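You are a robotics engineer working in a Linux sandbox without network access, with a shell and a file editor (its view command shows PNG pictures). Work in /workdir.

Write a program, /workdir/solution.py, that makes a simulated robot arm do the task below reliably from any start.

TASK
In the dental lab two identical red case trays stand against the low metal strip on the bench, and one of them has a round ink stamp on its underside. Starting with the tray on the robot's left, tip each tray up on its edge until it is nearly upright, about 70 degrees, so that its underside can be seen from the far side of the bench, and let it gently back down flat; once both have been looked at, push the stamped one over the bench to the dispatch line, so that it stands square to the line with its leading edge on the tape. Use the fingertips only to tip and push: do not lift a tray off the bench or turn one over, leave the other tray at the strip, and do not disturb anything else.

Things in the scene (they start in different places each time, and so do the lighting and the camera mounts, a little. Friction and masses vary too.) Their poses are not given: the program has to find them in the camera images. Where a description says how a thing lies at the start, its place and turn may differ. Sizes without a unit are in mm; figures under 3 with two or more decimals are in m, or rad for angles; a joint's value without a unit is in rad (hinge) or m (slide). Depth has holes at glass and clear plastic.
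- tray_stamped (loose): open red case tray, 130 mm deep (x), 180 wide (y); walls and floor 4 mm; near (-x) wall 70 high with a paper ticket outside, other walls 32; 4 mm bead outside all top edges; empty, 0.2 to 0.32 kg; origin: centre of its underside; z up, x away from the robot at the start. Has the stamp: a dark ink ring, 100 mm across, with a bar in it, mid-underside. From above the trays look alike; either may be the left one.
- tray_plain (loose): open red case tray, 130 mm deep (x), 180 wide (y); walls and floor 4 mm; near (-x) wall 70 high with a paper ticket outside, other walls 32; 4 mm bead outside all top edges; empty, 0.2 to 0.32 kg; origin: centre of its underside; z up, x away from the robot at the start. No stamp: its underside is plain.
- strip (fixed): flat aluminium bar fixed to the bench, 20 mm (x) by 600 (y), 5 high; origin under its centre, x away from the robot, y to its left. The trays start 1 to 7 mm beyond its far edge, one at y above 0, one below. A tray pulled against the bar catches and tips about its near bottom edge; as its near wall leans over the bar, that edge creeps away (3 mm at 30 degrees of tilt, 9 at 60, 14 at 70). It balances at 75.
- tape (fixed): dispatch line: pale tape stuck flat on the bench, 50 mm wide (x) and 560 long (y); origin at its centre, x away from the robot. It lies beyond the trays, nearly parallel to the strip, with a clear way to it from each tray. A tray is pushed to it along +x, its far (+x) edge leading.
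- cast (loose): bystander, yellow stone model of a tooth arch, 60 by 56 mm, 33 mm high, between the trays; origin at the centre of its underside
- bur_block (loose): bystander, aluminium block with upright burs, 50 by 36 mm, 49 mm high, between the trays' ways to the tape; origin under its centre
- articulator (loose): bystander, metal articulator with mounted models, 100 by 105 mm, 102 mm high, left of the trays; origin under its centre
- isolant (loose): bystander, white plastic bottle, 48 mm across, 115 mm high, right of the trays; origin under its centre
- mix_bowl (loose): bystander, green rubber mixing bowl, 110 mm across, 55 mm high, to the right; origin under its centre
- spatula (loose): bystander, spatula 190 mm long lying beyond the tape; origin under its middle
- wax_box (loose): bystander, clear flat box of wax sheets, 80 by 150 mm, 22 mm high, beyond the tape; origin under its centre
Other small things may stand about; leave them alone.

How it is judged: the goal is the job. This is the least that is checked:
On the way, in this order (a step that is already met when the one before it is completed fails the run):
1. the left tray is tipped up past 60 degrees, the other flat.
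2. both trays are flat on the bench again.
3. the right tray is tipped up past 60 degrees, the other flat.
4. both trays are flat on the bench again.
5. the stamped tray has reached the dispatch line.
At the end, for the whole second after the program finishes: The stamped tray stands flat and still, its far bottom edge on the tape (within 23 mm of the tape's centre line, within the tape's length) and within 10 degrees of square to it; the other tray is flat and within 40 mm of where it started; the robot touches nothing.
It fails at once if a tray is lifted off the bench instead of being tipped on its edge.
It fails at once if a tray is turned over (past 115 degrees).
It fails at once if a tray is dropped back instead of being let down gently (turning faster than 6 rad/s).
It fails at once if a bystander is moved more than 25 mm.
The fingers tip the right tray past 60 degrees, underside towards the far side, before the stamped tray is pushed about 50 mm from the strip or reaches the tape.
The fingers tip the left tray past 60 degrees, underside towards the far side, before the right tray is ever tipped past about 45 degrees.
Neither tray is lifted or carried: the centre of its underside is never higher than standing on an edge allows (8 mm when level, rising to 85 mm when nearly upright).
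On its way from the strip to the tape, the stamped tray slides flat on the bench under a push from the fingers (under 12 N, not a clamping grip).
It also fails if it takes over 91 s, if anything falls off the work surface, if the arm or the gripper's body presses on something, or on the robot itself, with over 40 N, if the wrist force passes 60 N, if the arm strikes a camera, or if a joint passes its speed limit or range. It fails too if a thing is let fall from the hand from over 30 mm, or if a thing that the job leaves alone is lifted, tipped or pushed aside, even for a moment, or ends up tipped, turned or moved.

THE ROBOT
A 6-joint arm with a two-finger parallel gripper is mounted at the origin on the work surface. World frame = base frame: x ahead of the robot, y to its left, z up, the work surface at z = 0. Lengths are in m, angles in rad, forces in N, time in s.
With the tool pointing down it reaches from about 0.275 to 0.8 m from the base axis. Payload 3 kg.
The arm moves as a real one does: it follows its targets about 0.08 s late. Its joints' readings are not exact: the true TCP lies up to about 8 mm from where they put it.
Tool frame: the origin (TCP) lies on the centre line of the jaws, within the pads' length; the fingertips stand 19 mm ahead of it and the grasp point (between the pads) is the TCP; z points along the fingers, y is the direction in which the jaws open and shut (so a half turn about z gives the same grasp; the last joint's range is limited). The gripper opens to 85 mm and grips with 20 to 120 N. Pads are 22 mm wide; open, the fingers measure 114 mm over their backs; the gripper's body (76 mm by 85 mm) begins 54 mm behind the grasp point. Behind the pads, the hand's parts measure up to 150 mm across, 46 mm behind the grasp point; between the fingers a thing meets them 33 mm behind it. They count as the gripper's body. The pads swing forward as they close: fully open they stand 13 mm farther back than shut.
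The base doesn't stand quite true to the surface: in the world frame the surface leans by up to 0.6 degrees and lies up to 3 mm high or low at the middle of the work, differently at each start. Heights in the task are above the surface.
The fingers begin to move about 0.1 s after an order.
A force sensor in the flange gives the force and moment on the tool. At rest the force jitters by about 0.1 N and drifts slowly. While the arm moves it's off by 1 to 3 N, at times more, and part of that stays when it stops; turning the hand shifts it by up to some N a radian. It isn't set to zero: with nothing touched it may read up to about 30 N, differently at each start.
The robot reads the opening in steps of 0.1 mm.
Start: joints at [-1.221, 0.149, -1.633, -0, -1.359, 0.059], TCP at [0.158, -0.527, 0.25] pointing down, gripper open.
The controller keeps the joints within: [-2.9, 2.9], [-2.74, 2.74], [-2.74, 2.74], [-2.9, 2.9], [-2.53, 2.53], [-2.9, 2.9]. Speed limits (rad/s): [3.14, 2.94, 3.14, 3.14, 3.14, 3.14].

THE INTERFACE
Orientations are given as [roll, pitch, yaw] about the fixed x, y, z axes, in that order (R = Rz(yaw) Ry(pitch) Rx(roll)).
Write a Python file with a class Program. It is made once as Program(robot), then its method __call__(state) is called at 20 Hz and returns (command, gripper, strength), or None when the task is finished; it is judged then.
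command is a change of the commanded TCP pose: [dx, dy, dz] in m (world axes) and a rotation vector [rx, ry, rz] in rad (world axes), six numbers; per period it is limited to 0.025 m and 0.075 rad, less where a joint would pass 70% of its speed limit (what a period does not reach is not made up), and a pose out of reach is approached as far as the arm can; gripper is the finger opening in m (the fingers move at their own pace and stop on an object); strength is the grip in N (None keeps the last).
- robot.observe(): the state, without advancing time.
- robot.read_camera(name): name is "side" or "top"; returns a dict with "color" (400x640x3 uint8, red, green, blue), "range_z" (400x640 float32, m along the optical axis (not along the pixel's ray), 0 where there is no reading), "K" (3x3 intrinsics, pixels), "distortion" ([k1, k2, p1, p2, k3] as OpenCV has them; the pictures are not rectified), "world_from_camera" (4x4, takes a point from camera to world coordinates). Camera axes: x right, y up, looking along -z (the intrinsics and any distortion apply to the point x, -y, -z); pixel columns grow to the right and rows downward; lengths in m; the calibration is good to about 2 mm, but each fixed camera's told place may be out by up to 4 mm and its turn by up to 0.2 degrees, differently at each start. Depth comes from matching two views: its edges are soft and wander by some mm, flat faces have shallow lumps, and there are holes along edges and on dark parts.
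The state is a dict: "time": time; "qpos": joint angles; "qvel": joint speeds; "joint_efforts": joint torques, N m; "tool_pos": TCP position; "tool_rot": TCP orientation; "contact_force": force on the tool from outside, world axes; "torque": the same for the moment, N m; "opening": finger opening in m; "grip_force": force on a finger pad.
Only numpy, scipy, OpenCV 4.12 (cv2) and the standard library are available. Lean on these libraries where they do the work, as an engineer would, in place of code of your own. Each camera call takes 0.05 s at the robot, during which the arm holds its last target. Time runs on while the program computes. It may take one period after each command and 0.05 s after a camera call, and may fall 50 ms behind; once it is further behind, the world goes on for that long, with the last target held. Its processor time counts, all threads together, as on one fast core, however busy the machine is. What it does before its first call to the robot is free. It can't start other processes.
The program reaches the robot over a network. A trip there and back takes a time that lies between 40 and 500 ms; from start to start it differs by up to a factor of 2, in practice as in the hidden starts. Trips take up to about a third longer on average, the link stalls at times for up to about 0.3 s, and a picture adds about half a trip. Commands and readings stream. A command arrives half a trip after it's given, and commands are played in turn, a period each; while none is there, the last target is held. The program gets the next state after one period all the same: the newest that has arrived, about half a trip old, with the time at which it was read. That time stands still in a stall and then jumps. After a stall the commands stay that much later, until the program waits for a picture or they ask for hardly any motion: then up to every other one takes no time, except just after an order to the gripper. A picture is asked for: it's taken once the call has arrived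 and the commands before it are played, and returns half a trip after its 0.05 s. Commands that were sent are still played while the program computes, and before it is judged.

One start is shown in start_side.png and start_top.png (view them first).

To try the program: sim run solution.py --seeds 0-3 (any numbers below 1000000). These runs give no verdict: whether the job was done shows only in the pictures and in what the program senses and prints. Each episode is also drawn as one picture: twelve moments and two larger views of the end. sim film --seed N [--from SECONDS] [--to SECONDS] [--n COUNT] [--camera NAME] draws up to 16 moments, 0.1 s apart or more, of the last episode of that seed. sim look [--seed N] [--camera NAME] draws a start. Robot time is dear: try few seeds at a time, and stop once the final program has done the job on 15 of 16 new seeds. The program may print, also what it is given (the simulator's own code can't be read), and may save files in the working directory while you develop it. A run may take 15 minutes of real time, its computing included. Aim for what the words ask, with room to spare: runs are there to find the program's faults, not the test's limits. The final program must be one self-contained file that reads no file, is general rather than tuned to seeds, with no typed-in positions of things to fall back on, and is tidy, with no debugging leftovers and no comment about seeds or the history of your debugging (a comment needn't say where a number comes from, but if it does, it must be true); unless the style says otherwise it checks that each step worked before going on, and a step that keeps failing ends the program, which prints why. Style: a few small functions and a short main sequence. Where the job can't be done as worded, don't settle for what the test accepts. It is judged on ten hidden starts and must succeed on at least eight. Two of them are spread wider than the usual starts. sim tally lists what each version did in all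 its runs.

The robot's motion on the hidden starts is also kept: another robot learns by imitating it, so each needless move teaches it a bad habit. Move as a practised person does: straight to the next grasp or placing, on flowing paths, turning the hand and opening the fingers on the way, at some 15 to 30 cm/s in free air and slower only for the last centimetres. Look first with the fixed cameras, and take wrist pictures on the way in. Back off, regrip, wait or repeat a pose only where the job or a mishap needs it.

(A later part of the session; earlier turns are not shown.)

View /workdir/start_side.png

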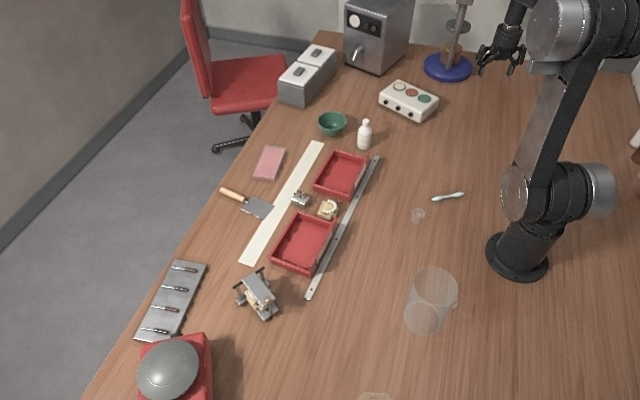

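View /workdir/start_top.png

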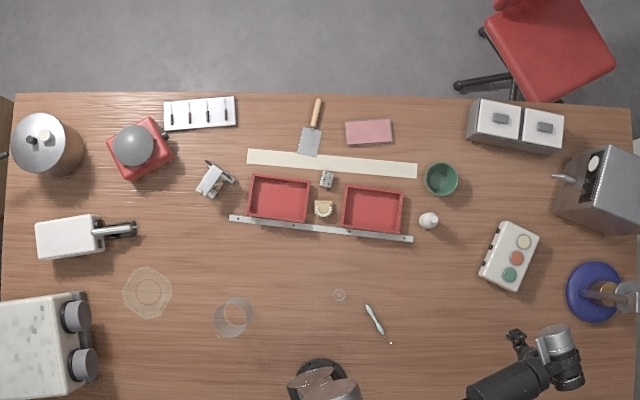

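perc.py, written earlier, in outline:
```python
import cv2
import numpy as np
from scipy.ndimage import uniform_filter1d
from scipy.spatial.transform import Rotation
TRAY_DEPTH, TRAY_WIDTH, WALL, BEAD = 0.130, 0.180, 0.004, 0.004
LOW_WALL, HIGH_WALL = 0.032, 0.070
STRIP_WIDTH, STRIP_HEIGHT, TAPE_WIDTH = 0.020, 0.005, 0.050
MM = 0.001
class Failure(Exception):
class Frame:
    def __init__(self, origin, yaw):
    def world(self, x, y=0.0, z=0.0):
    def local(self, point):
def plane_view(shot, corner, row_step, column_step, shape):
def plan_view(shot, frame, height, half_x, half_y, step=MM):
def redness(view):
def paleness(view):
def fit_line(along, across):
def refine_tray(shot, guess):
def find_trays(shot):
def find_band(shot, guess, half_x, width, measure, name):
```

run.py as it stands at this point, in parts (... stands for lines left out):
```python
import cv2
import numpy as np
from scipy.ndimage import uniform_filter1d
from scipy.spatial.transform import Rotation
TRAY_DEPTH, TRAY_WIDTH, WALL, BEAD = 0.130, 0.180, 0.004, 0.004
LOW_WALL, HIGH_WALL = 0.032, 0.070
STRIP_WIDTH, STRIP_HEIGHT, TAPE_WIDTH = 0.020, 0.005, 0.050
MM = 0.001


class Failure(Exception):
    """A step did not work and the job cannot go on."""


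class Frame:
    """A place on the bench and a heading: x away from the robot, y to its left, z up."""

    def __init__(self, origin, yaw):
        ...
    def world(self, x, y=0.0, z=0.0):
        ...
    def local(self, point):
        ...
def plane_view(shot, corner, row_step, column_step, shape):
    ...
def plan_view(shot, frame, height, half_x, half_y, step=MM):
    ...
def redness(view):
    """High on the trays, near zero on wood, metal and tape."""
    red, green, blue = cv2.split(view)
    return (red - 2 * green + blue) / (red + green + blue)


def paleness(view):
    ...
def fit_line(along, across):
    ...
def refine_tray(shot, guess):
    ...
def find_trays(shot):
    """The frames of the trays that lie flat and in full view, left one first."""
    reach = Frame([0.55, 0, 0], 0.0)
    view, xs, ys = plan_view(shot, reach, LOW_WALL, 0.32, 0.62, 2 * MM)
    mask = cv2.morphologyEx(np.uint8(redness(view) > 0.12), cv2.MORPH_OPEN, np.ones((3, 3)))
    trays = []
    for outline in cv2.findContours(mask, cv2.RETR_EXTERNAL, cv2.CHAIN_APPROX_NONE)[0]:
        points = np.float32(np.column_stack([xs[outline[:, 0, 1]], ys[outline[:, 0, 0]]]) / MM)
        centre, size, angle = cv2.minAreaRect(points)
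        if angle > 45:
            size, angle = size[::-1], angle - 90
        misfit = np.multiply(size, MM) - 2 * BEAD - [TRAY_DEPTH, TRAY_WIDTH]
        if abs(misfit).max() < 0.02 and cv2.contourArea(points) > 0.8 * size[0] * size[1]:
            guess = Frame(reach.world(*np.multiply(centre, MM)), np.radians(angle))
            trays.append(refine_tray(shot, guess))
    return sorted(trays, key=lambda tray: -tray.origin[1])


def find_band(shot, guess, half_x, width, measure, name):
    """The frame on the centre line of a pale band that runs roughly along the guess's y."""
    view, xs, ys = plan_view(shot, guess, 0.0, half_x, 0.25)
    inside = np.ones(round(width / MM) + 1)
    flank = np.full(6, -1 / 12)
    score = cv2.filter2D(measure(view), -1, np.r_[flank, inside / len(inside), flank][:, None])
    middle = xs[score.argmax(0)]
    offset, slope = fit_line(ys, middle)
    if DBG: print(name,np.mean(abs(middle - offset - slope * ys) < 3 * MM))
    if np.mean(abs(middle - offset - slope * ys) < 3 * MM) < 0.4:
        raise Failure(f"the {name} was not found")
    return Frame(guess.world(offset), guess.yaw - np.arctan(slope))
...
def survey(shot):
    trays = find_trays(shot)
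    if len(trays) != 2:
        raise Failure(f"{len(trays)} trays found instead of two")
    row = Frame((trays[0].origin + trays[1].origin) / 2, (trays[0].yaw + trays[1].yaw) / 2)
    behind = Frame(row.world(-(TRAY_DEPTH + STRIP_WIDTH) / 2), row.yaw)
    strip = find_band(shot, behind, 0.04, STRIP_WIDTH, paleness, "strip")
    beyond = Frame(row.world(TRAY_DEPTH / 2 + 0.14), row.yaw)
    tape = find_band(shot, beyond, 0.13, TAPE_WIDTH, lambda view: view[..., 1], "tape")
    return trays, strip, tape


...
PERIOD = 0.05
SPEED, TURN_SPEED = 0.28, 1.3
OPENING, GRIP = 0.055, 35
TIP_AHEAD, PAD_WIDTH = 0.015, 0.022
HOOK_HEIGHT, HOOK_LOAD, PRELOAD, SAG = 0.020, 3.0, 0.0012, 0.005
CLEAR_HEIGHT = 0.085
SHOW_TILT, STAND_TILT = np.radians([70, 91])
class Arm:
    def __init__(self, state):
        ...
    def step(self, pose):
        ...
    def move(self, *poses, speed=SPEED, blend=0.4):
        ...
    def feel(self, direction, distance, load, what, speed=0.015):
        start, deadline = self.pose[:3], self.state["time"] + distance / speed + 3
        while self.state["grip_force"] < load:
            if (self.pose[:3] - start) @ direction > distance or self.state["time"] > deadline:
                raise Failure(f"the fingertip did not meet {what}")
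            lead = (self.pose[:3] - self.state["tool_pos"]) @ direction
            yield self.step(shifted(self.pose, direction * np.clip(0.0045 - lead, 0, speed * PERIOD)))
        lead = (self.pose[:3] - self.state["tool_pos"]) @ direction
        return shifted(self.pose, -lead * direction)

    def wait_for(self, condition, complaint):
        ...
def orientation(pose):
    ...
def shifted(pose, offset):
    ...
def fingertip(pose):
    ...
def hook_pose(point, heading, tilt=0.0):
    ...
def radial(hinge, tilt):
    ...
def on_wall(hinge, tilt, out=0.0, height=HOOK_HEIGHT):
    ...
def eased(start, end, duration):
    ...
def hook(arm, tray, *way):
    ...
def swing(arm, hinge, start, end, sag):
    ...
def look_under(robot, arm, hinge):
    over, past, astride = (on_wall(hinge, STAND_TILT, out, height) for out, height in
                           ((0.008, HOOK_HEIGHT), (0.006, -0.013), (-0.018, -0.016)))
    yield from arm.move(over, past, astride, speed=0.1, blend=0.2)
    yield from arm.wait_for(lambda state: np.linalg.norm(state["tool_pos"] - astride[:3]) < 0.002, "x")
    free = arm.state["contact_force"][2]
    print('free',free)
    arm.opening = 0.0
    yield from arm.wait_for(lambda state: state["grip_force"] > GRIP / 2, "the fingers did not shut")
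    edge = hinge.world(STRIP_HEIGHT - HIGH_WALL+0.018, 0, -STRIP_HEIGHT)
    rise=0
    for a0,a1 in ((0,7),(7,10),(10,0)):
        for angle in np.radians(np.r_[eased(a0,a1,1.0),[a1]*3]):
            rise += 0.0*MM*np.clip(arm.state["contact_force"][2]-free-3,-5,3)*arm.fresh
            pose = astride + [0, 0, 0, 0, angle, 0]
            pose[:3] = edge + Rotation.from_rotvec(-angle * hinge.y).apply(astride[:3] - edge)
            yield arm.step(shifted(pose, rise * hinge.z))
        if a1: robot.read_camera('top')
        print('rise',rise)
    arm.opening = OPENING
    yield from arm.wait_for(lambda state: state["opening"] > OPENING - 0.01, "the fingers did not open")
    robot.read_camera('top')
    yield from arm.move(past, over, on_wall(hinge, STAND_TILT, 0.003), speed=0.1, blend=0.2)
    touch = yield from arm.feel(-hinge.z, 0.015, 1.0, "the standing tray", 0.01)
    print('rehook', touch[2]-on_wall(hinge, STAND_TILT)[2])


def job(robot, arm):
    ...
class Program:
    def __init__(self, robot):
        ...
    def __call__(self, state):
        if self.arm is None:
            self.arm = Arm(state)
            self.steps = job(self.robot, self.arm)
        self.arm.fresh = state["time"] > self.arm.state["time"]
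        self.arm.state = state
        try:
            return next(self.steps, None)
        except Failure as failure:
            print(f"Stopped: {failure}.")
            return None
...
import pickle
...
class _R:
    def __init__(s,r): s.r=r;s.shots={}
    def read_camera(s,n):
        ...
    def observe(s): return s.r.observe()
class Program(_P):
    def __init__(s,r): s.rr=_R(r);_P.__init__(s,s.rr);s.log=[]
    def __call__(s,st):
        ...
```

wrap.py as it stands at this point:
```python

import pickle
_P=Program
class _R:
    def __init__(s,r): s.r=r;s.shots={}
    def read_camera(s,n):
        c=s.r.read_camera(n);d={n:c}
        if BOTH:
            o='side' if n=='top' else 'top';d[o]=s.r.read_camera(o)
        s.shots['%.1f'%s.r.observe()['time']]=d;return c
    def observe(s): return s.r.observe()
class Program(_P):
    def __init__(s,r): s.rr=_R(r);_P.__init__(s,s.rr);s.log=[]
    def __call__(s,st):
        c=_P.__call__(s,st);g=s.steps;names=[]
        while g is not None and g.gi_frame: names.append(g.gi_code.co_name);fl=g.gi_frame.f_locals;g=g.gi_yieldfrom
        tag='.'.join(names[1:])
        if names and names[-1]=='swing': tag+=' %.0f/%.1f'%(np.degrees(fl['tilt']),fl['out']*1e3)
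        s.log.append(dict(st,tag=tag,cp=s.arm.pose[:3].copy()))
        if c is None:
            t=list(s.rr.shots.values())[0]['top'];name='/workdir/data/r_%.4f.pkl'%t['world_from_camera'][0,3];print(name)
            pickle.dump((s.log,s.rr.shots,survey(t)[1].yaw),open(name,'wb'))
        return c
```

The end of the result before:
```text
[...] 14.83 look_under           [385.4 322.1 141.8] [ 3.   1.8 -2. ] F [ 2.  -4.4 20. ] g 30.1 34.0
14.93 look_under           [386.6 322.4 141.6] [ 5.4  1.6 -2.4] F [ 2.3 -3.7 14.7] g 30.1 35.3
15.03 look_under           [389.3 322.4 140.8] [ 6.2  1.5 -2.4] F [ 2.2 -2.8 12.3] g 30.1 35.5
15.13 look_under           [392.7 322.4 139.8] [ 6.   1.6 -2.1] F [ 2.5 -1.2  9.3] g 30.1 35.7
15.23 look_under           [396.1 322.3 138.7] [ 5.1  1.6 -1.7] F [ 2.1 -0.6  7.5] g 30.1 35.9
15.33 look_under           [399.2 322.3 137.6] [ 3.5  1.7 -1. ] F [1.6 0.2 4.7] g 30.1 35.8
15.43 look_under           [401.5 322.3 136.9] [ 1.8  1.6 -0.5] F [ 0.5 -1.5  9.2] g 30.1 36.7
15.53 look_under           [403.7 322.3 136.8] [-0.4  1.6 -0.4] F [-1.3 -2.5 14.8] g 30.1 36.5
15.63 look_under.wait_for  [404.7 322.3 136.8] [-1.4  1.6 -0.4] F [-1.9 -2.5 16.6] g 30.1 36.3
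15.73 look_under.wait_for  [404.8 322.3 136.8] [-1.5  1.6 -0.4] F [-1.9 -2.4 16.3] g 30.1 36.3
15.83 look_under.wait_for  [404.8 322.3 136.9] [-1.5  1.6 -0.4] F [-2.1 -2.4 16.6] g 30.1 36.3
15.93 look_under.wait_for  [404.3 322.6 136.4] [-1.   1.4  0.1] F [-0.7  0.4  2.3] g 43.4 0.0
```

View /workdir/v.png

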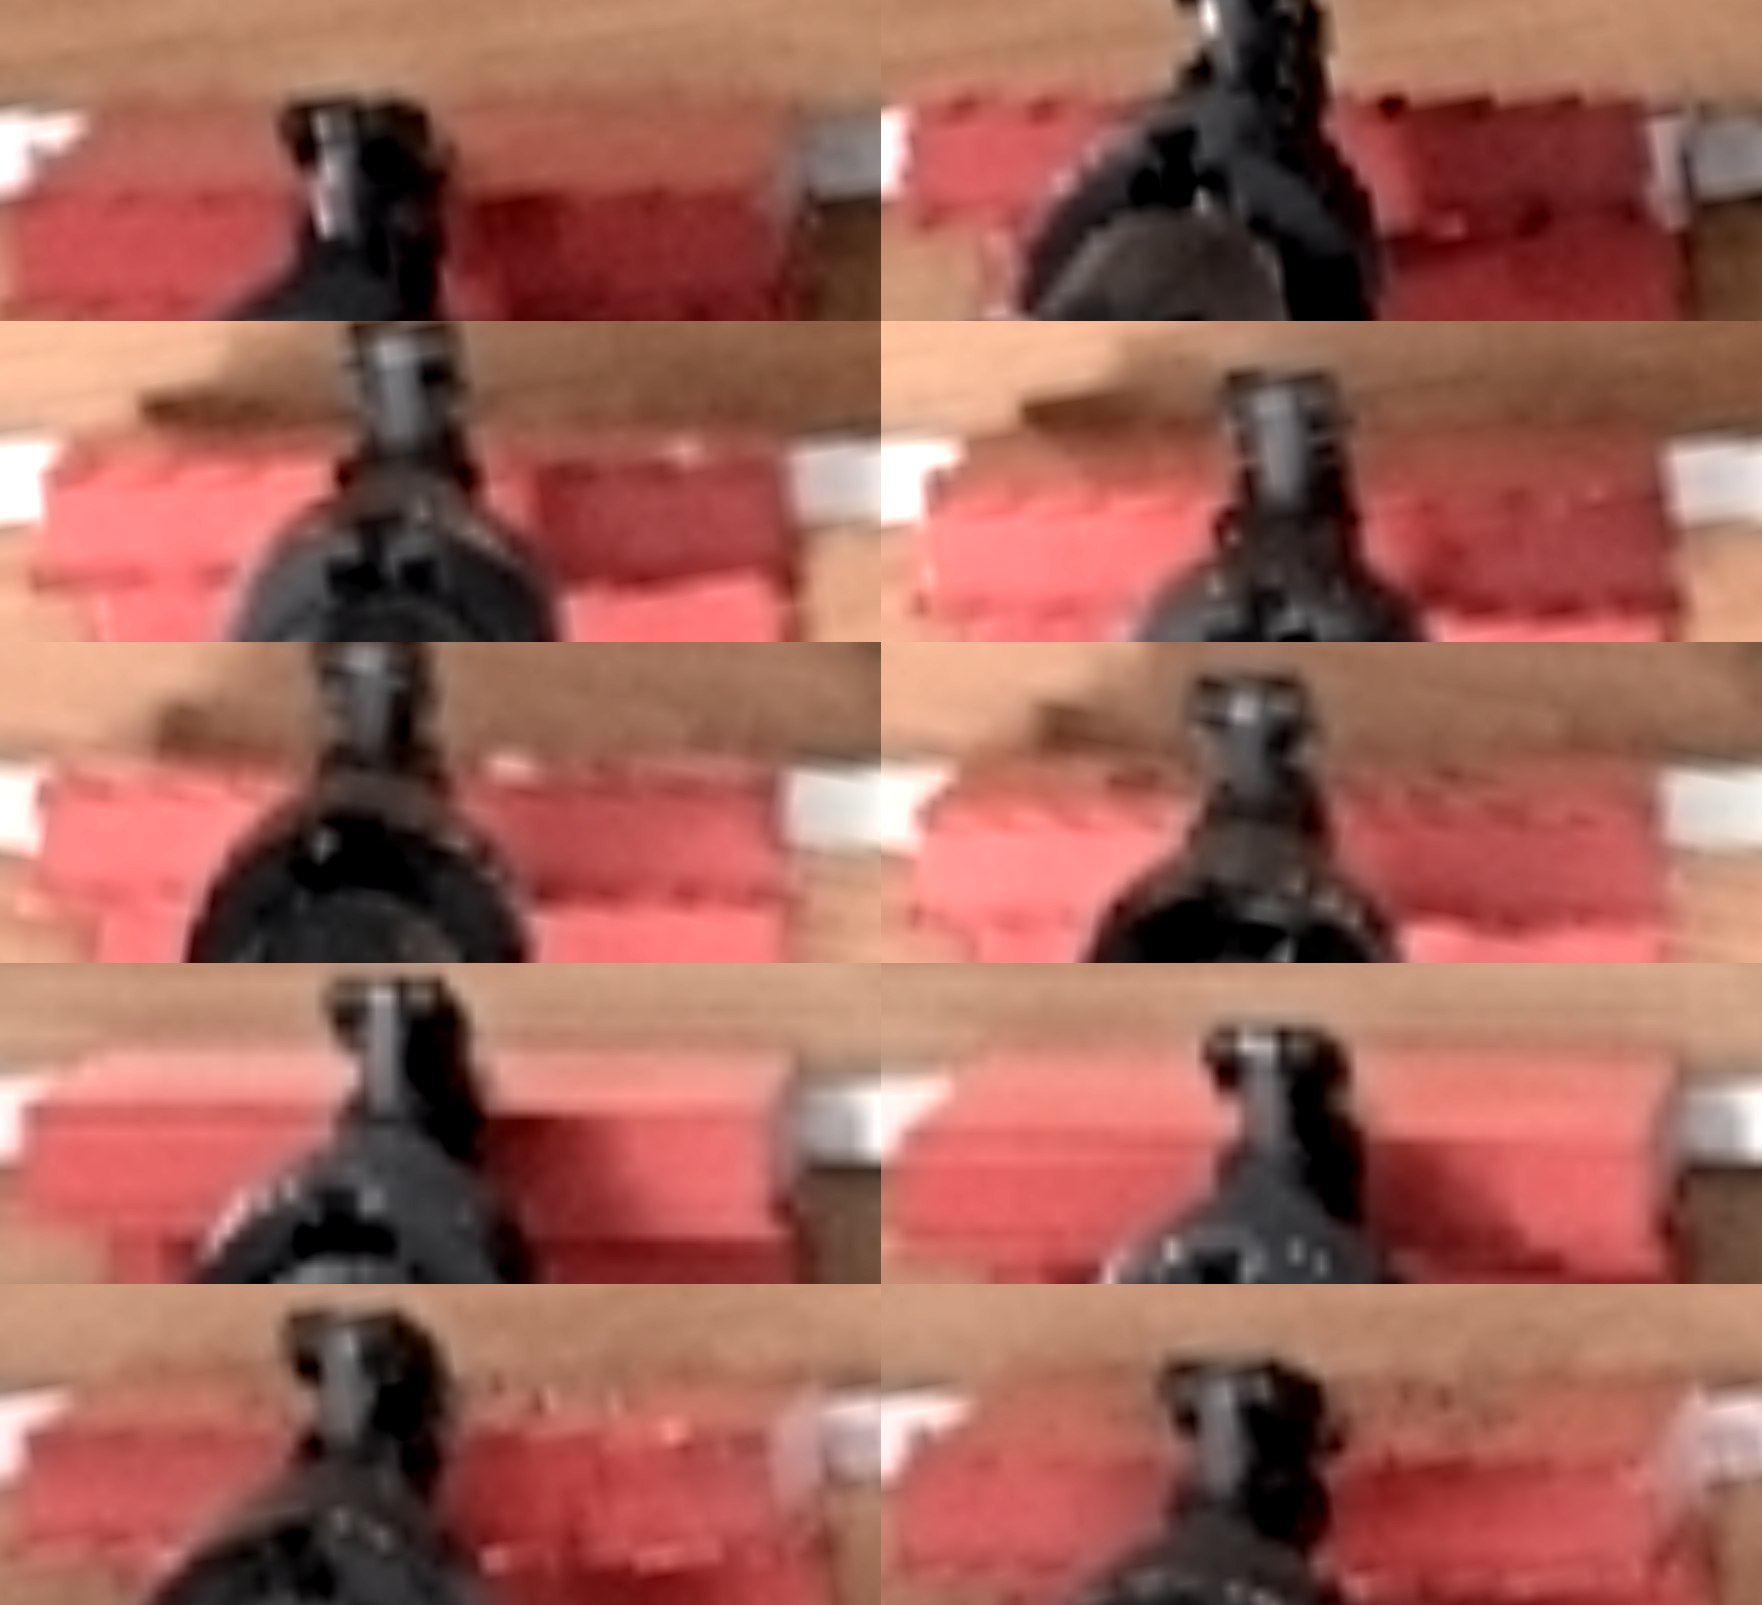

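```bash
cd /workdir; cat > raw.py <<'E'
import pickle,glob,sys
from perc import *
rows=[]
for f in sys.argv[1:]:
    f,k=f.split(':')
    log,shots,yaw=pickle.load(open('data/r_0.%s.pkl'%f,'rb'));L=list(shots.values())
    trays,strip,tape=survey(L[0]['top']);y=strip.local(trays[0].origin)[1];c=strip.world(0,y,.078);r=[]
    for n in('top','side'):
        s=L[int(k)][n];T=s['world_from_camera'];p=(c-T[:3,3])@T[:3,:3]*[1,-1,-1];u=s['K']@(p/p[2])
        im=cv2.getRectSubPix(s['color'][...,::-1].copy(),(71,29) if n=='top' else (71,71),(round(u[0]),round(u[1])))
        r.append(cv2.resize(np.clip((im-30.)*1.5,0,255).astype(np.uint8),(71*13 if n=='top' else 29*13,29*13),interpolation=0))
        if n=='top':
            g=cv2.applyColorMap(np.clip(redness(im[...,::-1].astype(np.float32)+1)*900+20,0,255).astype(np.uint8),cv2.COLORMAP_TURBO)
            r.append(cv2.resize(g,(71*9,29*13),interpolation=0))
    rows.append(np.hstack(r))
cv2.imwrite('v.png',np.vstack(rows))
E
python3 raw.py 4386:4 4470:2 4447:2 4390:2 4416:2
```

View /workdir/v.png

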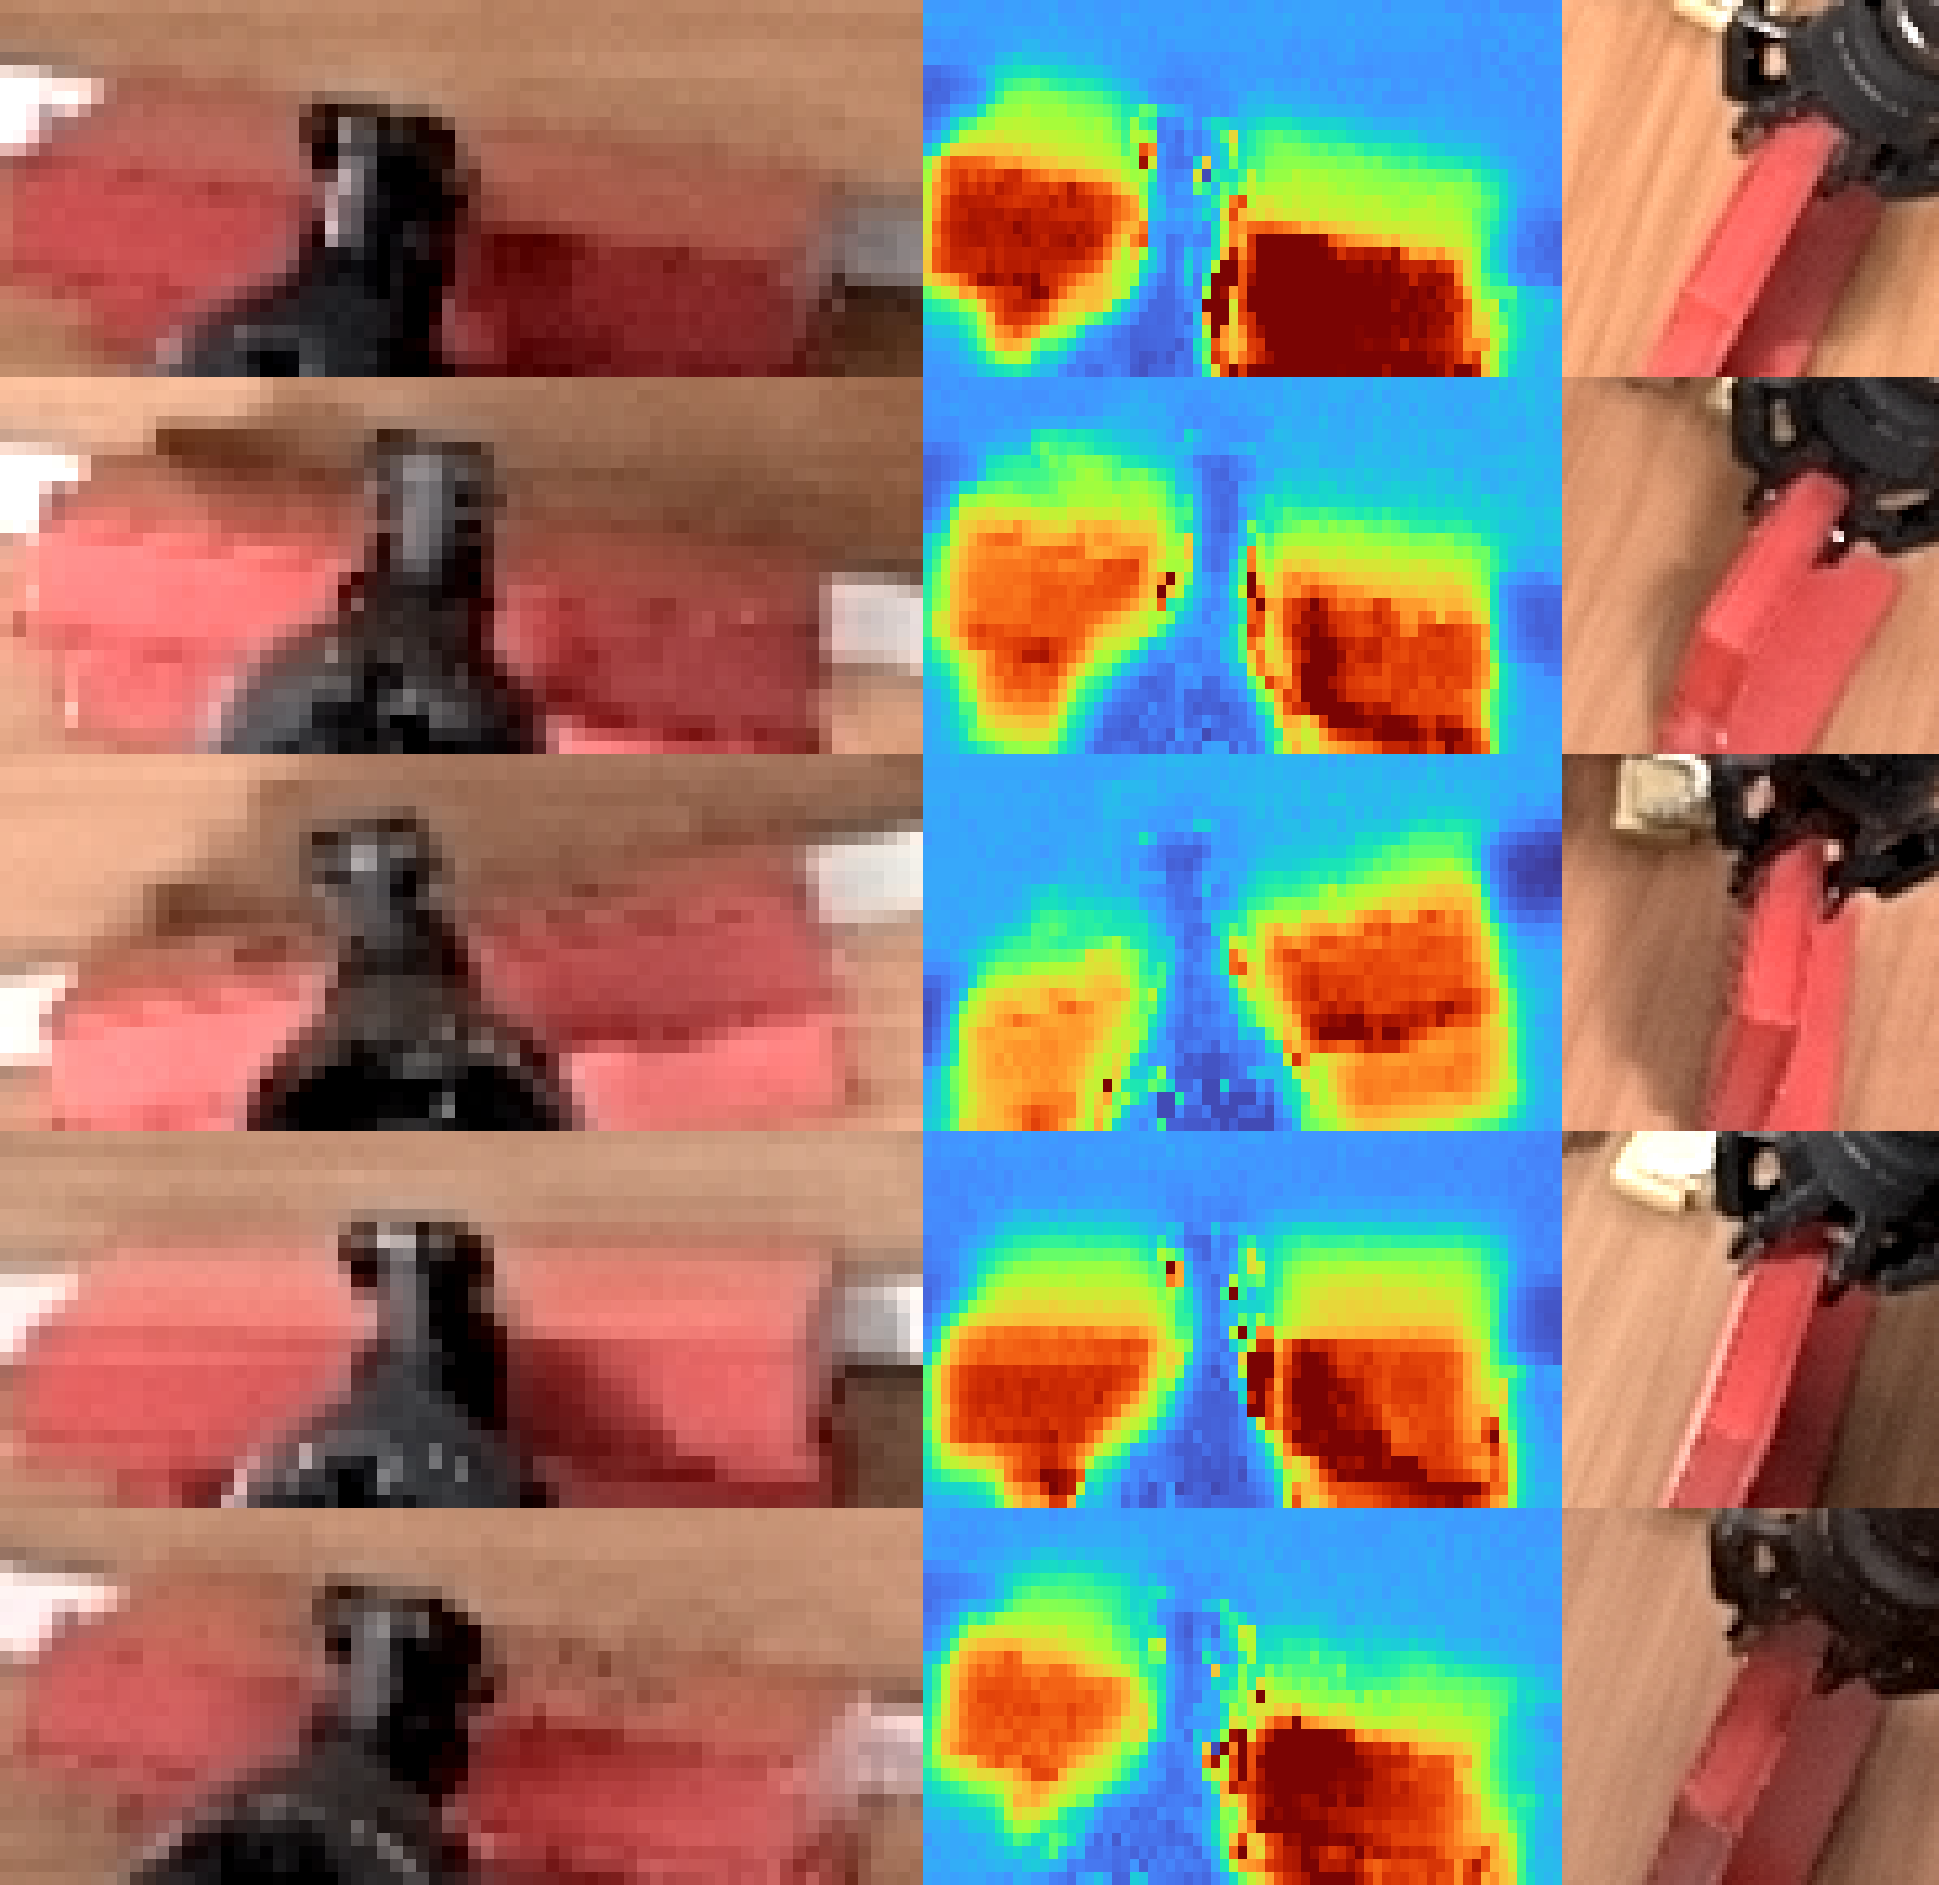

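```bash
cd /workdir; cat > solution.py <<'E'
"""Tip two case trays, find the one stamped underneath and push it to the dispatch line.

A tray is tipped by one fingertip that presses it against the strip, just under the bead of
its far wall, and carries that wall round the strip's edge.

Both cameras are on the robot's side of the strip and cannot see an underside at 70 degrees.
The left tray is therefore stood upright and, held by its top, leant about 12 degrees further
on the rim of its tall wall, where the top camera sees it. The right tray goes to 70 degrees,
and further only if the look at the left one left a doubt.
"""
import cv2
import numpy as np
from scipy.ndimage import uniform_filter1d
from scipy.spatial.transform import Rotation

MM = 0.001
PERIOD = 0.05

TRAY_DEPTH, TRAY_WIDTH, WALL, BEAD, LOW_WALL = 0.130, 0.180, 0.004, 0.004, 0.032
STRIP_WIDTH, STRIP_HEIGHT, TAPE_WIDTH = 0.020, 0.005, 0.050

SPEED, NEAR_SPEED, TURN_SPEED = 0.28, 0.10, 1.3
OPENING, GRIP = 0.055, 35
TIP_AHEAD, PAD_WIDTH = 0.015, 0.022  # the fingertips at that opening
MAX_LEAD = 0.0045       # of the target over the hand when feeling; it bounds the contact force
CLEAR_HEIGHT = 0.085    # of the fingertips when passing over things between the trays

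HOOK_HEIGHT = 0.020     # of the fingertip on the far wall
HOOK_LOAD = 3.0         # pad force reading that is kept while tipping
PRELOAD = 0.0012        # travel into the wall that gives about that force
SAG = 0.0045            # the arm hangs this much lower at a flat tray than at an upright one
SHOW_TILT, STAND_TILT, LOOK_TILT = np.radians([71, 91, 102])
RIM_PIVOT = 0.050       # behind the hinge; short of the rim, so that the rim stays pressed down
PINCH_ASIDE = 0.040     # of the fingers from the stamp's middle, as the top camera sees them

PLAIN_BELOW, STAMPED_ABOVE = 0.10, 0.25  # for the ink score
TAPE_AIM = -0.010       # on the near half of the tape: things may lie on its far half
PUSH_HEIGHT = 0.014


class Failure(Exception):
    """A step did not work and the job cannot go on."""


class Frame:
    """A place and a heading: x away from the robot, y to its left, z up."""

    def __init__(self, origin, yaw):
        self.origin, self.yaw = np.asarray(origin, float), yaw
        self.axes = Rotation.from_euler("z", yaw).as_matrix()
        self.x, self.y, self.z = self.axes.T

    def world(self, x, y=0.0, z=0.0):
        return self.origin + self.axes @ [x, y, z]

    def local(self, point):
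        return (point - self.origin) @ self.axes

    def moved(self, x, y=0.0, z=0.0, turn=0.0):
        return Frame(self.world(x, y, z), self.yaw + turn)


def hinge_of(tray, strip):
    """The frame on the strip's far top edge about which the tray tips."""
    return strip.moved(STRIP_WIDTH / 2, strip.local(tray.origin)[1], STRIP_HEIGHT)


def wall_point(hinge, tilt, out, height):
    """The point that is `out` beyond the far wall of a tilted tray and `height` up that wall."""
    level = hinge.world(TRAY_DEPTH + out, 0, height - STRIP_HEIGHT)
    return tipped(level, hinge, tilt)


def tipped(point, pivot, angle):
    """The point turned about the pivot's y axis, top towards the robot."""
    return pivot.origin + Rotation.from_rotvec(-angle * pivot.y).apply(point - pivot.origin)


def rim_of(hinge):
    """The frame on the bench about which an upright tray is leant further."""
    return hinge.moved(-RIM_PIVOT, 0, -STRIP_HEIGHT)


# Seeing

def plan_view(shot, frame, half_x, half_y, step=MM):
    """The picture resampled on a level grid round a frame, the rows' x and the columns' y."""
    xs, ys = (np.arange(-half, half + step / 2, step) for half in (half_x, half_y))
    camera = shot["world_from_camera"]
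    corner = frame.world(xs[0], ys[0]) - camera[:3, 3]
    grid = np.column_stack([frame.y * step, frame.x * step, corner])
    rays = np.diag([1, -1, -1]) @ camera[:3, :3].T @ grid
    maps = cv2.initUndistortRectifyMap(shot["K"], shot["distortion"], np.linalg.inv(rays),
                                       np.eye(3), (len(ys), len(xs)), cv2.CV_32FC1)
    return cv2.remap(np.float32(shot["color"]), *maps, cv2.INTER_LINEAR) + 1, xs, ys


def redness(view):
    """High on the trays, near zero on wood, metal and tape."""
    return view @ [1, -2, 1] / view.sum(-1)


def greyness(view):
    """High on metal, lit or shaded, lower on wood and on the trays."""
    return view[..., 2] / view[..., 0]


def brightness(view):
    return view[..., 1]


def fit_line(frame, xs, ys):
    """The frame moved onto the line through most of the points, and the share that is on it."""
    points = np.float32(np.column_stack([ys, xs]) / MM)
    run, rise, y, x = map(float, cv2.fitLine(points, cv2.DIST_WELSCH, 0, 0.01, 0.001).ravel())
    slope = rise / run
    offset = (x - y * slope) * MM
    share = np.mean(abs(xs - offset - slope * ys) < 3 * MM)
    return frame.moved(offset, turn=-np.arctan(slope)), share


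def find_far_edge(shot, guess):
    """The frame on the far outline of a tray, near the guess and at its height."""
    view, xs, ys = plan_view(shot, guess, 0.06, 0.08)
    red = redness(view) > 0.12
    seen = red.sum(0) > 8
    if seen.mean() < 0.2:
        raise Failure("the tray is not where it should be")
    return fit_line(guess, xs[::-1][red[::-1, seen].argmax(0)], ys[seen])[0]


def find_trays(shot):
    """The frames of the trays that lie flat and in full view, left one first."""
    reach = Frame([0.55, 0, LOW_WALL], 0.0)
    view, xs, ys = plan_view(shot, reach, 0.32, 0.62, 2 * MM)
    mask = cv2.morphologyEx(np.uint8(redness(view) > 0.12), cv2.MORPH_OPEN, np.ones((9, 9)))
    trays = []
    for outline in cv2.findContours(mask, cv2.RETR_EXTERNAL, cv2.CHAIN_APPROX_NONE)[0]:
        points = np.float32(np.column_stack([xs[outline[:, 0, 1]], ys[outline[:, 0, 0]]]) / MM)
        centre, size, angle = cv2.minAreaRect(points)
        if angle > 45:
            size, angle = size[::-1], angle - 90
        misfit = np.multiply(size, MM) - 2 * BEAD - [TRAY_DEPTH, TRAY_WIDTH]
        if abs(misfit).max() < 0.025 and cv2.contourArea(points) > 0.8 * size[0] * size[1]:
            trays.append(reach.moved(*np.multiply(centre, MM), -LOW_WALL, np.radians(angle)))
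    return sorted(trays, key=lambda tray: -tray.origin[1])


def find_band(shot, guess, half_x, width, measure, name):
    """The frame on the centre line of a pale band that runs roughly along the guess's y."""
    view, xs, ys = plan_view(shot, guess, half_x, 0.25)
    inside, flank = np.ones(round(width / MM) + 1), np.full(6, -1 / 12)
    score = cv2.filter2D(measure(view), -1, np.r_[flank, inside / len(inside), flank][:, None])
    band, share = fit_line(guess, xs[score.argmax(0)], ys)
    if share < 0.4:
        raise Failure(f"the {name} was not found")
    return band


def find_layout(shot):
    """The frames of the two trays, the strip and the tape."""
    trays = find_trays(shot)
    if len(trays) != 2:
        raise Failure(f"{len(trays)} trays found instead of two")
    row = Frame((trays[0].origin + trays[1].origin) / 2, (trays[0].yaw + trays[1].yaw) / 2)
    behind, beyond = row.moved(-(TRAY_DEPTH + STRIP_WIDTH) / 2), row.moved(TRAY_DEPTH / 2 + 0.15)
    strip = find_band(shot, behind, 0.04, STRIP_WIDTH, greyness, "strip")
    tape = find_band(shot, beyond, 0.15, TAPE_WIDTH, brightness, "tape")
    return [Frame(tray.origin, strip.yaw) for tray in trays], strip, tape


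def survey(robot, tries=3):
    """The layout from above, and the tape once more as the side camera places it."""
    for tries_left in reversed(range(tries)):
        try:
            trays, strip, tape = find_layout(robot.read_camera("top"))
            side = robot.read_camera("side")
            return trays, strip, tape, find_band(side, tape, 0.06, TAPE_WIDTH, brightness, "tape")
        except Failure:
            if not tries_left:
                raise


def check_tilt(robot, hinge, tilt):
    """Make sure that the side camera sees the tray's outline where this tilt puts it."""
    corner = wall_point(hinge, tilt, 0, 0) if tilt else wall_point(hinge, 0, BEAD, LOW_WALL)
    edge = find_far_edge(robot.read_camera("side"), Frame(corner, hinge.yaw))
    if np.linalg.norm(edge.origin - corner) > 0.025:
        raise Failure(f"the tray is not at {np.degrees(tilt):.0f} degrees at the strip")


def ink_score(shots, hinge):
    return 0.2


# Moving. A pose is the TCP's x, y, z and the hand's heading, lean (towards the robot) and turn.

def orientation(pose):
    heading, lean, turn = pose[3:]
    return Rotation.from_euler("ZYZ", [heading, -lean, turn]) * Rotation.from_euler("x", np.pi)


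def shifted(pose, offset):
    return np.r_[pose[:3] + offset, pose[3:]]


def fingertip(pose):
    """The inner edge of the fingertip that does the tipping."""
    return pose[:3] + orientation(pose).apply([0, OPENING / 2, TIP_AHEAD])


def hook_pose(point, heading, tilt=0.0):
    """The fingertip at a point, the hand leaning so that it reaches under a tray's bead."""
    pose = np.r_[0, 0, 0, heading, np.radians(-25) + 0.37 * tilt, np.pi / 2]
    return shifted(pose, point - fingertip(pose))


def on_wall(hinge, tilt, out, height=HOOK_HEIGHT):
    return hook_pose(wall_point(hinge, tilt, out, height), hinge.yaw, tilt)


def push_pose(tray, gap, height):
    """Both fingertips side by side in the tray, `gap` short of its far wall."""
    x = TRAY_DEPTH / 2 - WALL - PAD_WIDTH / 2 - gap
    return np.r_[tray.world(x, 0, height + TIP_AHEAD), tray.yaw, 0, 0]


def eased(start, end, duration):
    phases = np.linspace(0, np.pi, round(duration / PERIOD) + 1)[1:]
    return start + (end - start) * (1 - np.cos(phases)) / 2


class Arm:
    """The newest state and the commanded pose. Its motions yield one command a period."""

    def __init__(self, state):
        self.state, self.fresh = state, True
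        self.pose = np.r_[state["tool_pos"], 0.0, 0.0, state["tool_rot"][2]]
        self.opening = OPENING

    def update(self, state):
        self.state, self.fresh = state, state["time"] > self.state["time"]

    def lead(self):
        return self.pose[:3] - self.state["tool_pos"]

    def step(self, pose):
        turn = orientation(pose) * orientation(self.pose).inv()
        command = np.r_[pose[:3] - self.pose[:3], turn.as_rotvec()]
        self.pose = pose
        return command, self.opening, GRIP

    def move(self, legs, blend=0.4):
        """Follow (pose, speed) legs without stopping, rounding the corners for `blend` seconds."""
        poses = np.array([self.pose] + [pose for pose, _ in legs])
        changes = np.diff(poses, axis=0)
        travel = np.linalg.norm(changes[:, :3], axis=1) / [speed for _, speed in legs]
        turning = np.linalg.norm(changes[:, 3:], axis=1) / TURN_SPEED
        times = np.r_[0, np.cumsum(np.maximum(travel, turning))]
        ticks = np.arange(-blend / 2, times[-1] + blend / 2 + PERIOD, PERIOD)
        path = np.column_stack([np.interp(ticks, times, values) for values in poses.T])
        for pose in uniform_filter1d(path, round(blend / PERIOD) + 1, axis=0, mode="nearest")[1:]:
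            yield self.step(pose)

    def feel(self, direction, distance, speed, load, what):
        """Creep on until a pad feels the load; return the pose at which it did."""
        start, deadline = self.pose[:3], self.state["time"] + distance / speed + 3
        while self.state["grip_force"] < load:
            if (self.pose[:3] - start) @ direction > distance or self.state["time"] > deadline:
                raise Failure(f"the fingertip did not meet {what}")
            advance = np.clip(MAX_LEAD - self.lead() @ direction, 0, speed * PERIOD)
            yield self.step(shifted(self.pose, advance * direction))
        return shifted(self.pose, -(self.lead() @ direction) * direction)

    def wait_for(self, condition, complaint):
        deadline = self.state["time"] + 2
        while not condition():
            if self.state["time"] > deadline:
                raise Failure(complaint)
            yield self.step(self.pose)


# The steps of the job

def hook(arm, tray, way):
    """Feel for the bench, then press the tray against the strip; return the hinge as felt."""
    above, near, low = (hook_pose(tray.world(TRAY_DEPTH / 2 + 0.018, 0, z), tray.yaw)
                        for z in (CLEAR_HEIGHT, 0.040, 0.019))
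    yield from arm.move([*way, (above, SPEED), (near, SPEED), (low, NEAR_SPEED)])
    touch = yield from arm.feel(-tray.z, 0.035, 0.015, 0.3, "the bench")
    bench = fingertip(touch)[2]
    yield from arm.move([(shifted(touch, HOOK_HEIGHT * tray.z - 0.006 * tray.x), NEAR_SPEED)], 0.2)
    yield from arm.wait_for(lambda: arm.lead()[2] < HOOK_HEIGHT / 2, "the hand did not rise")
    touch = yield from arm.feel(-tray.x, 0.045, 0.02, 2.0, "the tray")
    hinge = fingertip(touch) - TRAY_DEPTH * tray.x
    return Frame([*hinge[:2], bench + STRIP_HEIGHT], tray.yaw)


def swing(arm, hinge, start, end, sag):
    """Carry the far wall round the hinge under a steady load; return the sag as felt."""
    give = 0.0
    for tilt in eased(start, end, 1.0 + 1.5 * abs(end - start)):
        if arm.fresh:
            give += 0.04 * MM * min(arm.state["grip_force"] - HOOK_LOAD, 10)
        pose = on_wall(hinge, tilt, give - PRELOAD)
        yield arm.step(shifted(pose, -sag * np.sin(tilt) * hinge.z))
    if end and arm.state["grip_force"] < 0.1:
        raise Failure("the tray slipped off the fingertip")
    return sag - give


def lean(arm, rim, held, start, end, dip=0.0):
    """Turn the tray, taken at the pose `held`, about its rim; `dip` presses it down midway."""
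    for share in eased(0, 1, 1.1):
        angle = start + share * (end - start) - STAND_TILT
        pose = np.r_[tipped(held[:3], rim, angle), held[3:] + [0, angle, 0]]
        yield arm.step(shifted(pose, -dip * np.sin(np.pi * share) * rim.z))


def look_under(robot, arm, hinge, aside):
    """Lean the upright tray back for the top camera, then stand it up and hook it again."""
    over = on_wall(hinge, STAND_TILT, 0.010)
    past = shifted(on_wall(hinge, STAND_TILT, 0.007, -0.014), aside * hinge.y)
    astride = shifted(on_wall(hinge, STAND_TILT, -0.018, -0.016), aside * hinge.y)
    yield from arm.move([(pose, NEAR_SPEED) for pose in (over, past, astride)], 0.2)
    yield from arm.wait_for(lambda: np.linalg.norm(arm.lead()) < 0.005, "the hand is blocked")
    arm.opening = 0.0
    yield from arm.wait_for(lambda: arm.state["grip_force"] > GRIP / 2, "the fingers did not shut")
    if abs(arm.state["opening"] - LOW_WALL) > 0.006:
        raise Failure("the fingers missed the top of the upright tray")

    yield from lean(arm, rim_of(hinge), astride, STAND_TILT, LOOK_TILT)
    shots = [robot.read_camera("top") for _ in range(3)]
    yield from lean(arm, rim_of(hinge), astride, LOOK_TILT, STAND_TILT, dip=MM)

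    arm.opening = OPENING
    yield from arm.wait_for(lambda: arm.state["opening"] > 0.04, "the fingers did not open")
    poised = on_wall(hinge, STAND_TILT, 0.002)
    yield from arm.move([(pose, NEAR_SPEED) for pose in (past, over, poised)], 0.2)
    yield from arm.feel(-hinge.z, 0.012, 0.01, 0.5, "the upright tray")
    return shots


def tip(robot, arm, tray, strip, way, look):
    """Tip a tray and let it down. Return the hinge as felt and, if looked for, the ink score."""
    seen, score = hinge_of(tray, strip), None
    tilt = STAND_TILT if look else SHOW_TILT
    hinge = yield from hook(arm, tray, way)
    sag = yield from swing(arm, hinge, 0, tilt, SAG)
    if look:
        y = seen.origin[1]
        aside = np.sign(strip.local(tray.origin)[1]) * PINCH_ASIDE - 0.085 * y
        shots = yield from look_under(robot, arm, hinge.moved(0, 0, -sag), aside)
        score = ink_score(shots, seen)
    else:
        check_tilt(robot, seen, tilt)
    yield from swing(arm, hinge, tilt, 0, sag)
    check_tilt(robot, seen, 0)
    return hinge, score


def way_out(hinge):
    """The legs that take the fingertip from under the bead of a flat tray and up."""
    return [(on_wall(hinge, 0, 0.018), 0.06), (on_wall(hinge, 0, 0.020, CLEAR_HEIGHT), SPEED)]


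def push(arm, tray, goal, way):
    """Slide the tray to the goal with both fingertips against the inside of its far wall."""
    yield from arm.move([*way,
                         (push_pose(tray, 0.018, CLEAR_HEIGHT), SPEED),
                         (push_pose(tray, 0.018, LOW_WALL), SPEED),
                         (push_pose(tray, 0.016, PUSH_HEIGHT), NEAR_SPEED),
                         (push_pose(tray, 0, PUSH_HEIGHT), 0.05),
                         (push_pose(goal, 0, PUSH_HEIGHT), 0.07)])
    yield from arm.move([(push_pose(goal, 0.010, PUSH_HEIGHT + 0.004), 0.05),
                         (push_pose(goal, 0.025, CLEAR_HEIGHT), SPEED)])


def dispatch(robot, arm, tray, distance, outward, tape, way):
    """Push the tray `distance` ahead and square to the tape, until the side camera agrees."""
    for _ in range(2):
        turn = tape.yaw - tray.yaw
        # The sidestep keeps the inner corners from swinging into the things between the trays.
        goal = tray.moved(distance, outward * abs(turn) * TRAY_DEPTH / 2, 0, turn)
        yield from push(arm, tray, goal, way)
        aim = tape.moved(TAPE_AIM + BEAD, tape.local(goal.origin)[1], LOW_WALL)
        edge = find_far_edge(robot.read_camera("side"), aim)
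        distance, skew = -aim.local(edge.origin)[0], edge.yaw - tape.yaw
        print(f"Leading edge {(TAPE_AIM - distance) / MM:+.0f} mm from the tape's centre line, "
              f"{np.degrees(skew):+.1f} degrees from square.")
        if abs(TAPE_AIM - distance) < 0.019 and abs(skew) < np.radians(7):
            return
        tray, way, distance = goal.moved(-distance), [], max(distance, 0)
    raise Failure("the tray does not stand square on the dispatch line")


def job(robot, arm):
    (left, right), strip, tape, tape_from_side = survey(robot)

    high = 0.4 * arm.pose + 0.6 * hook_pose(left.world(TRAY_DEPTH / 2, 0, 0.2), left.yaw)
    left_hinge, left_ink = yield from tip(robot, arm, left, strip, [(high, SPEED)], True)
    doubt = PLAIN_BELOW < left_ink < STAMPED_ABOVE
    right_hinge, right_ink = yield from tip(robot, arm, right, strip, way_out(left_hinge), doubt)

    left_stamped = left_ink > (right_ink if doubt else PLAIN_BELOW)
    print(f"The {'left' if left_stamped else 'right'} tray has the stamp.")
    tray, hinge, outward = (left, left_hinge, 1) if left_stamped else (right, right_hinge, -1)
    distance = TAPE_AIM - tape.local(hinge_of(tray, strip).world(TRAY_DEPTH))[0]
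    felt = hinge.moved(TRAY_DEPTH / 2, 0, -STRIP_HEIGHT)
    yield from dispatch(robot, arm, felt, distance, outward, tape_from_side, way_out(right_hinge))


class Program:
    def __init__(self, robot):
        self.robot, self.arm, self.steps = robot, None, None

    def __call__(self, state):
        if self.arm is None:
            self.arm = Arm(state)
            self.steps = job(self.robot, self.arm)
        self.arm.update(state)
        try:
            return next(self.steps, None)
        except Failure as failure:
            print(f"Stopped: {failure}.")
            return None
E
sed -i "s/survey(t)\[1\]/find_layout(t)[1]/; s/'%.1f'%s.r/'%.2f'%s.r/; s#data/r_%.4f#data/s_%.5f#" wrap.py
(cat solution.py; echo BOTH=0; cat wrap.py) > run.py; sim run run.py --seeds 4-7
```

```text
seed 4: stopped at 6.61 s: the program stopped with an error, or used up its computing time (6.61 s)
  peaks (forces smoothed over 0.04 s; joint_speed as a share of its limit): {'wrist_N': 19.21, 'joint_speed': 0.24}
  printed:
    Traceback (most recent call last):
      File "/workdir/run.py", line 445, in __call__
        if names and names[-1]=='swing': tag+=' %.0f/%.1f'%(np.degrees(fl['tilt']),fl['out']*1e3)
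                                                                                   ~~^^^^^^^
    KeyError: "local variable ''out'' is not defined"
seed 5: stopped at 6.74 s: the program stopped with an error, or used up its computing time (6.74 s)
  peaks (forces smoothed over 0.04 s; joint_speed as a share of its limit): {'wrist_N': 16.01, 'joint_speed': 0.27}
  printed:
    Traceback (most recent call last):
      File "/workdir/run.py", line 445, in __call__
        if names and names[-1]=='swing': tag+=' %.0f/%.1f'%(np.degrees(fl['tilt']),fl['out']*1e3)
                                                                                   ~~^^^^^^^
    KeyError: "local variable ''out'' is not defined"
seed 6: stopped at 6.02 s: the program stopped with an error, or used up its computing time (6.02 s)
  peaks (forces smoothed over 0.04 s; joint_speed as a share of its limit): {'wrist_N': 17.0, 'joint_speed': 0.23}
  printed:
    Traceback (most recent call last):
      File "/workdir/run.py", line 445, in __call__
        if names and names[-1]=='swing': tag+=' %.0f/%.1f'%(np.degrees(fl['tilt']),fl['out']*1e3)
                                                                                   ~~^^^^^^^
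    KeyError: "local variable ''out'' is not defined"
seed 7: stopped at 6.38 s: the program stopped with an error, or used up its computing time (6.38 s)
  peaks (forces smoothed over 0.04 s; joint_speed as a share of its limit): {'wrist_N': 14.22, 'joint_speed': 0.26}
  printed:
    Traceback (most recent call last):
      File "/workdir/run.py", line 445, in __call__
        if names and names[-1]=='swing': tag+=' %.0f/%.1f'%(np.degrees(fl['tilt']),fl['out']*1e3)
                                                                                   ~~^^^^^^^
    KeyError: "local variable ''out'' is not defined"
seed 4 drawn, picture: /workdir/pics/film_16_4.png
seed 5 drawn, picture: /workdir/pics/film_16_5.png
seed 6 drawn, picture: /workdir/pics/film_16_6.png
seed 7 drawn, picture: /workdir/pics/film_16_7.png
4 run
```

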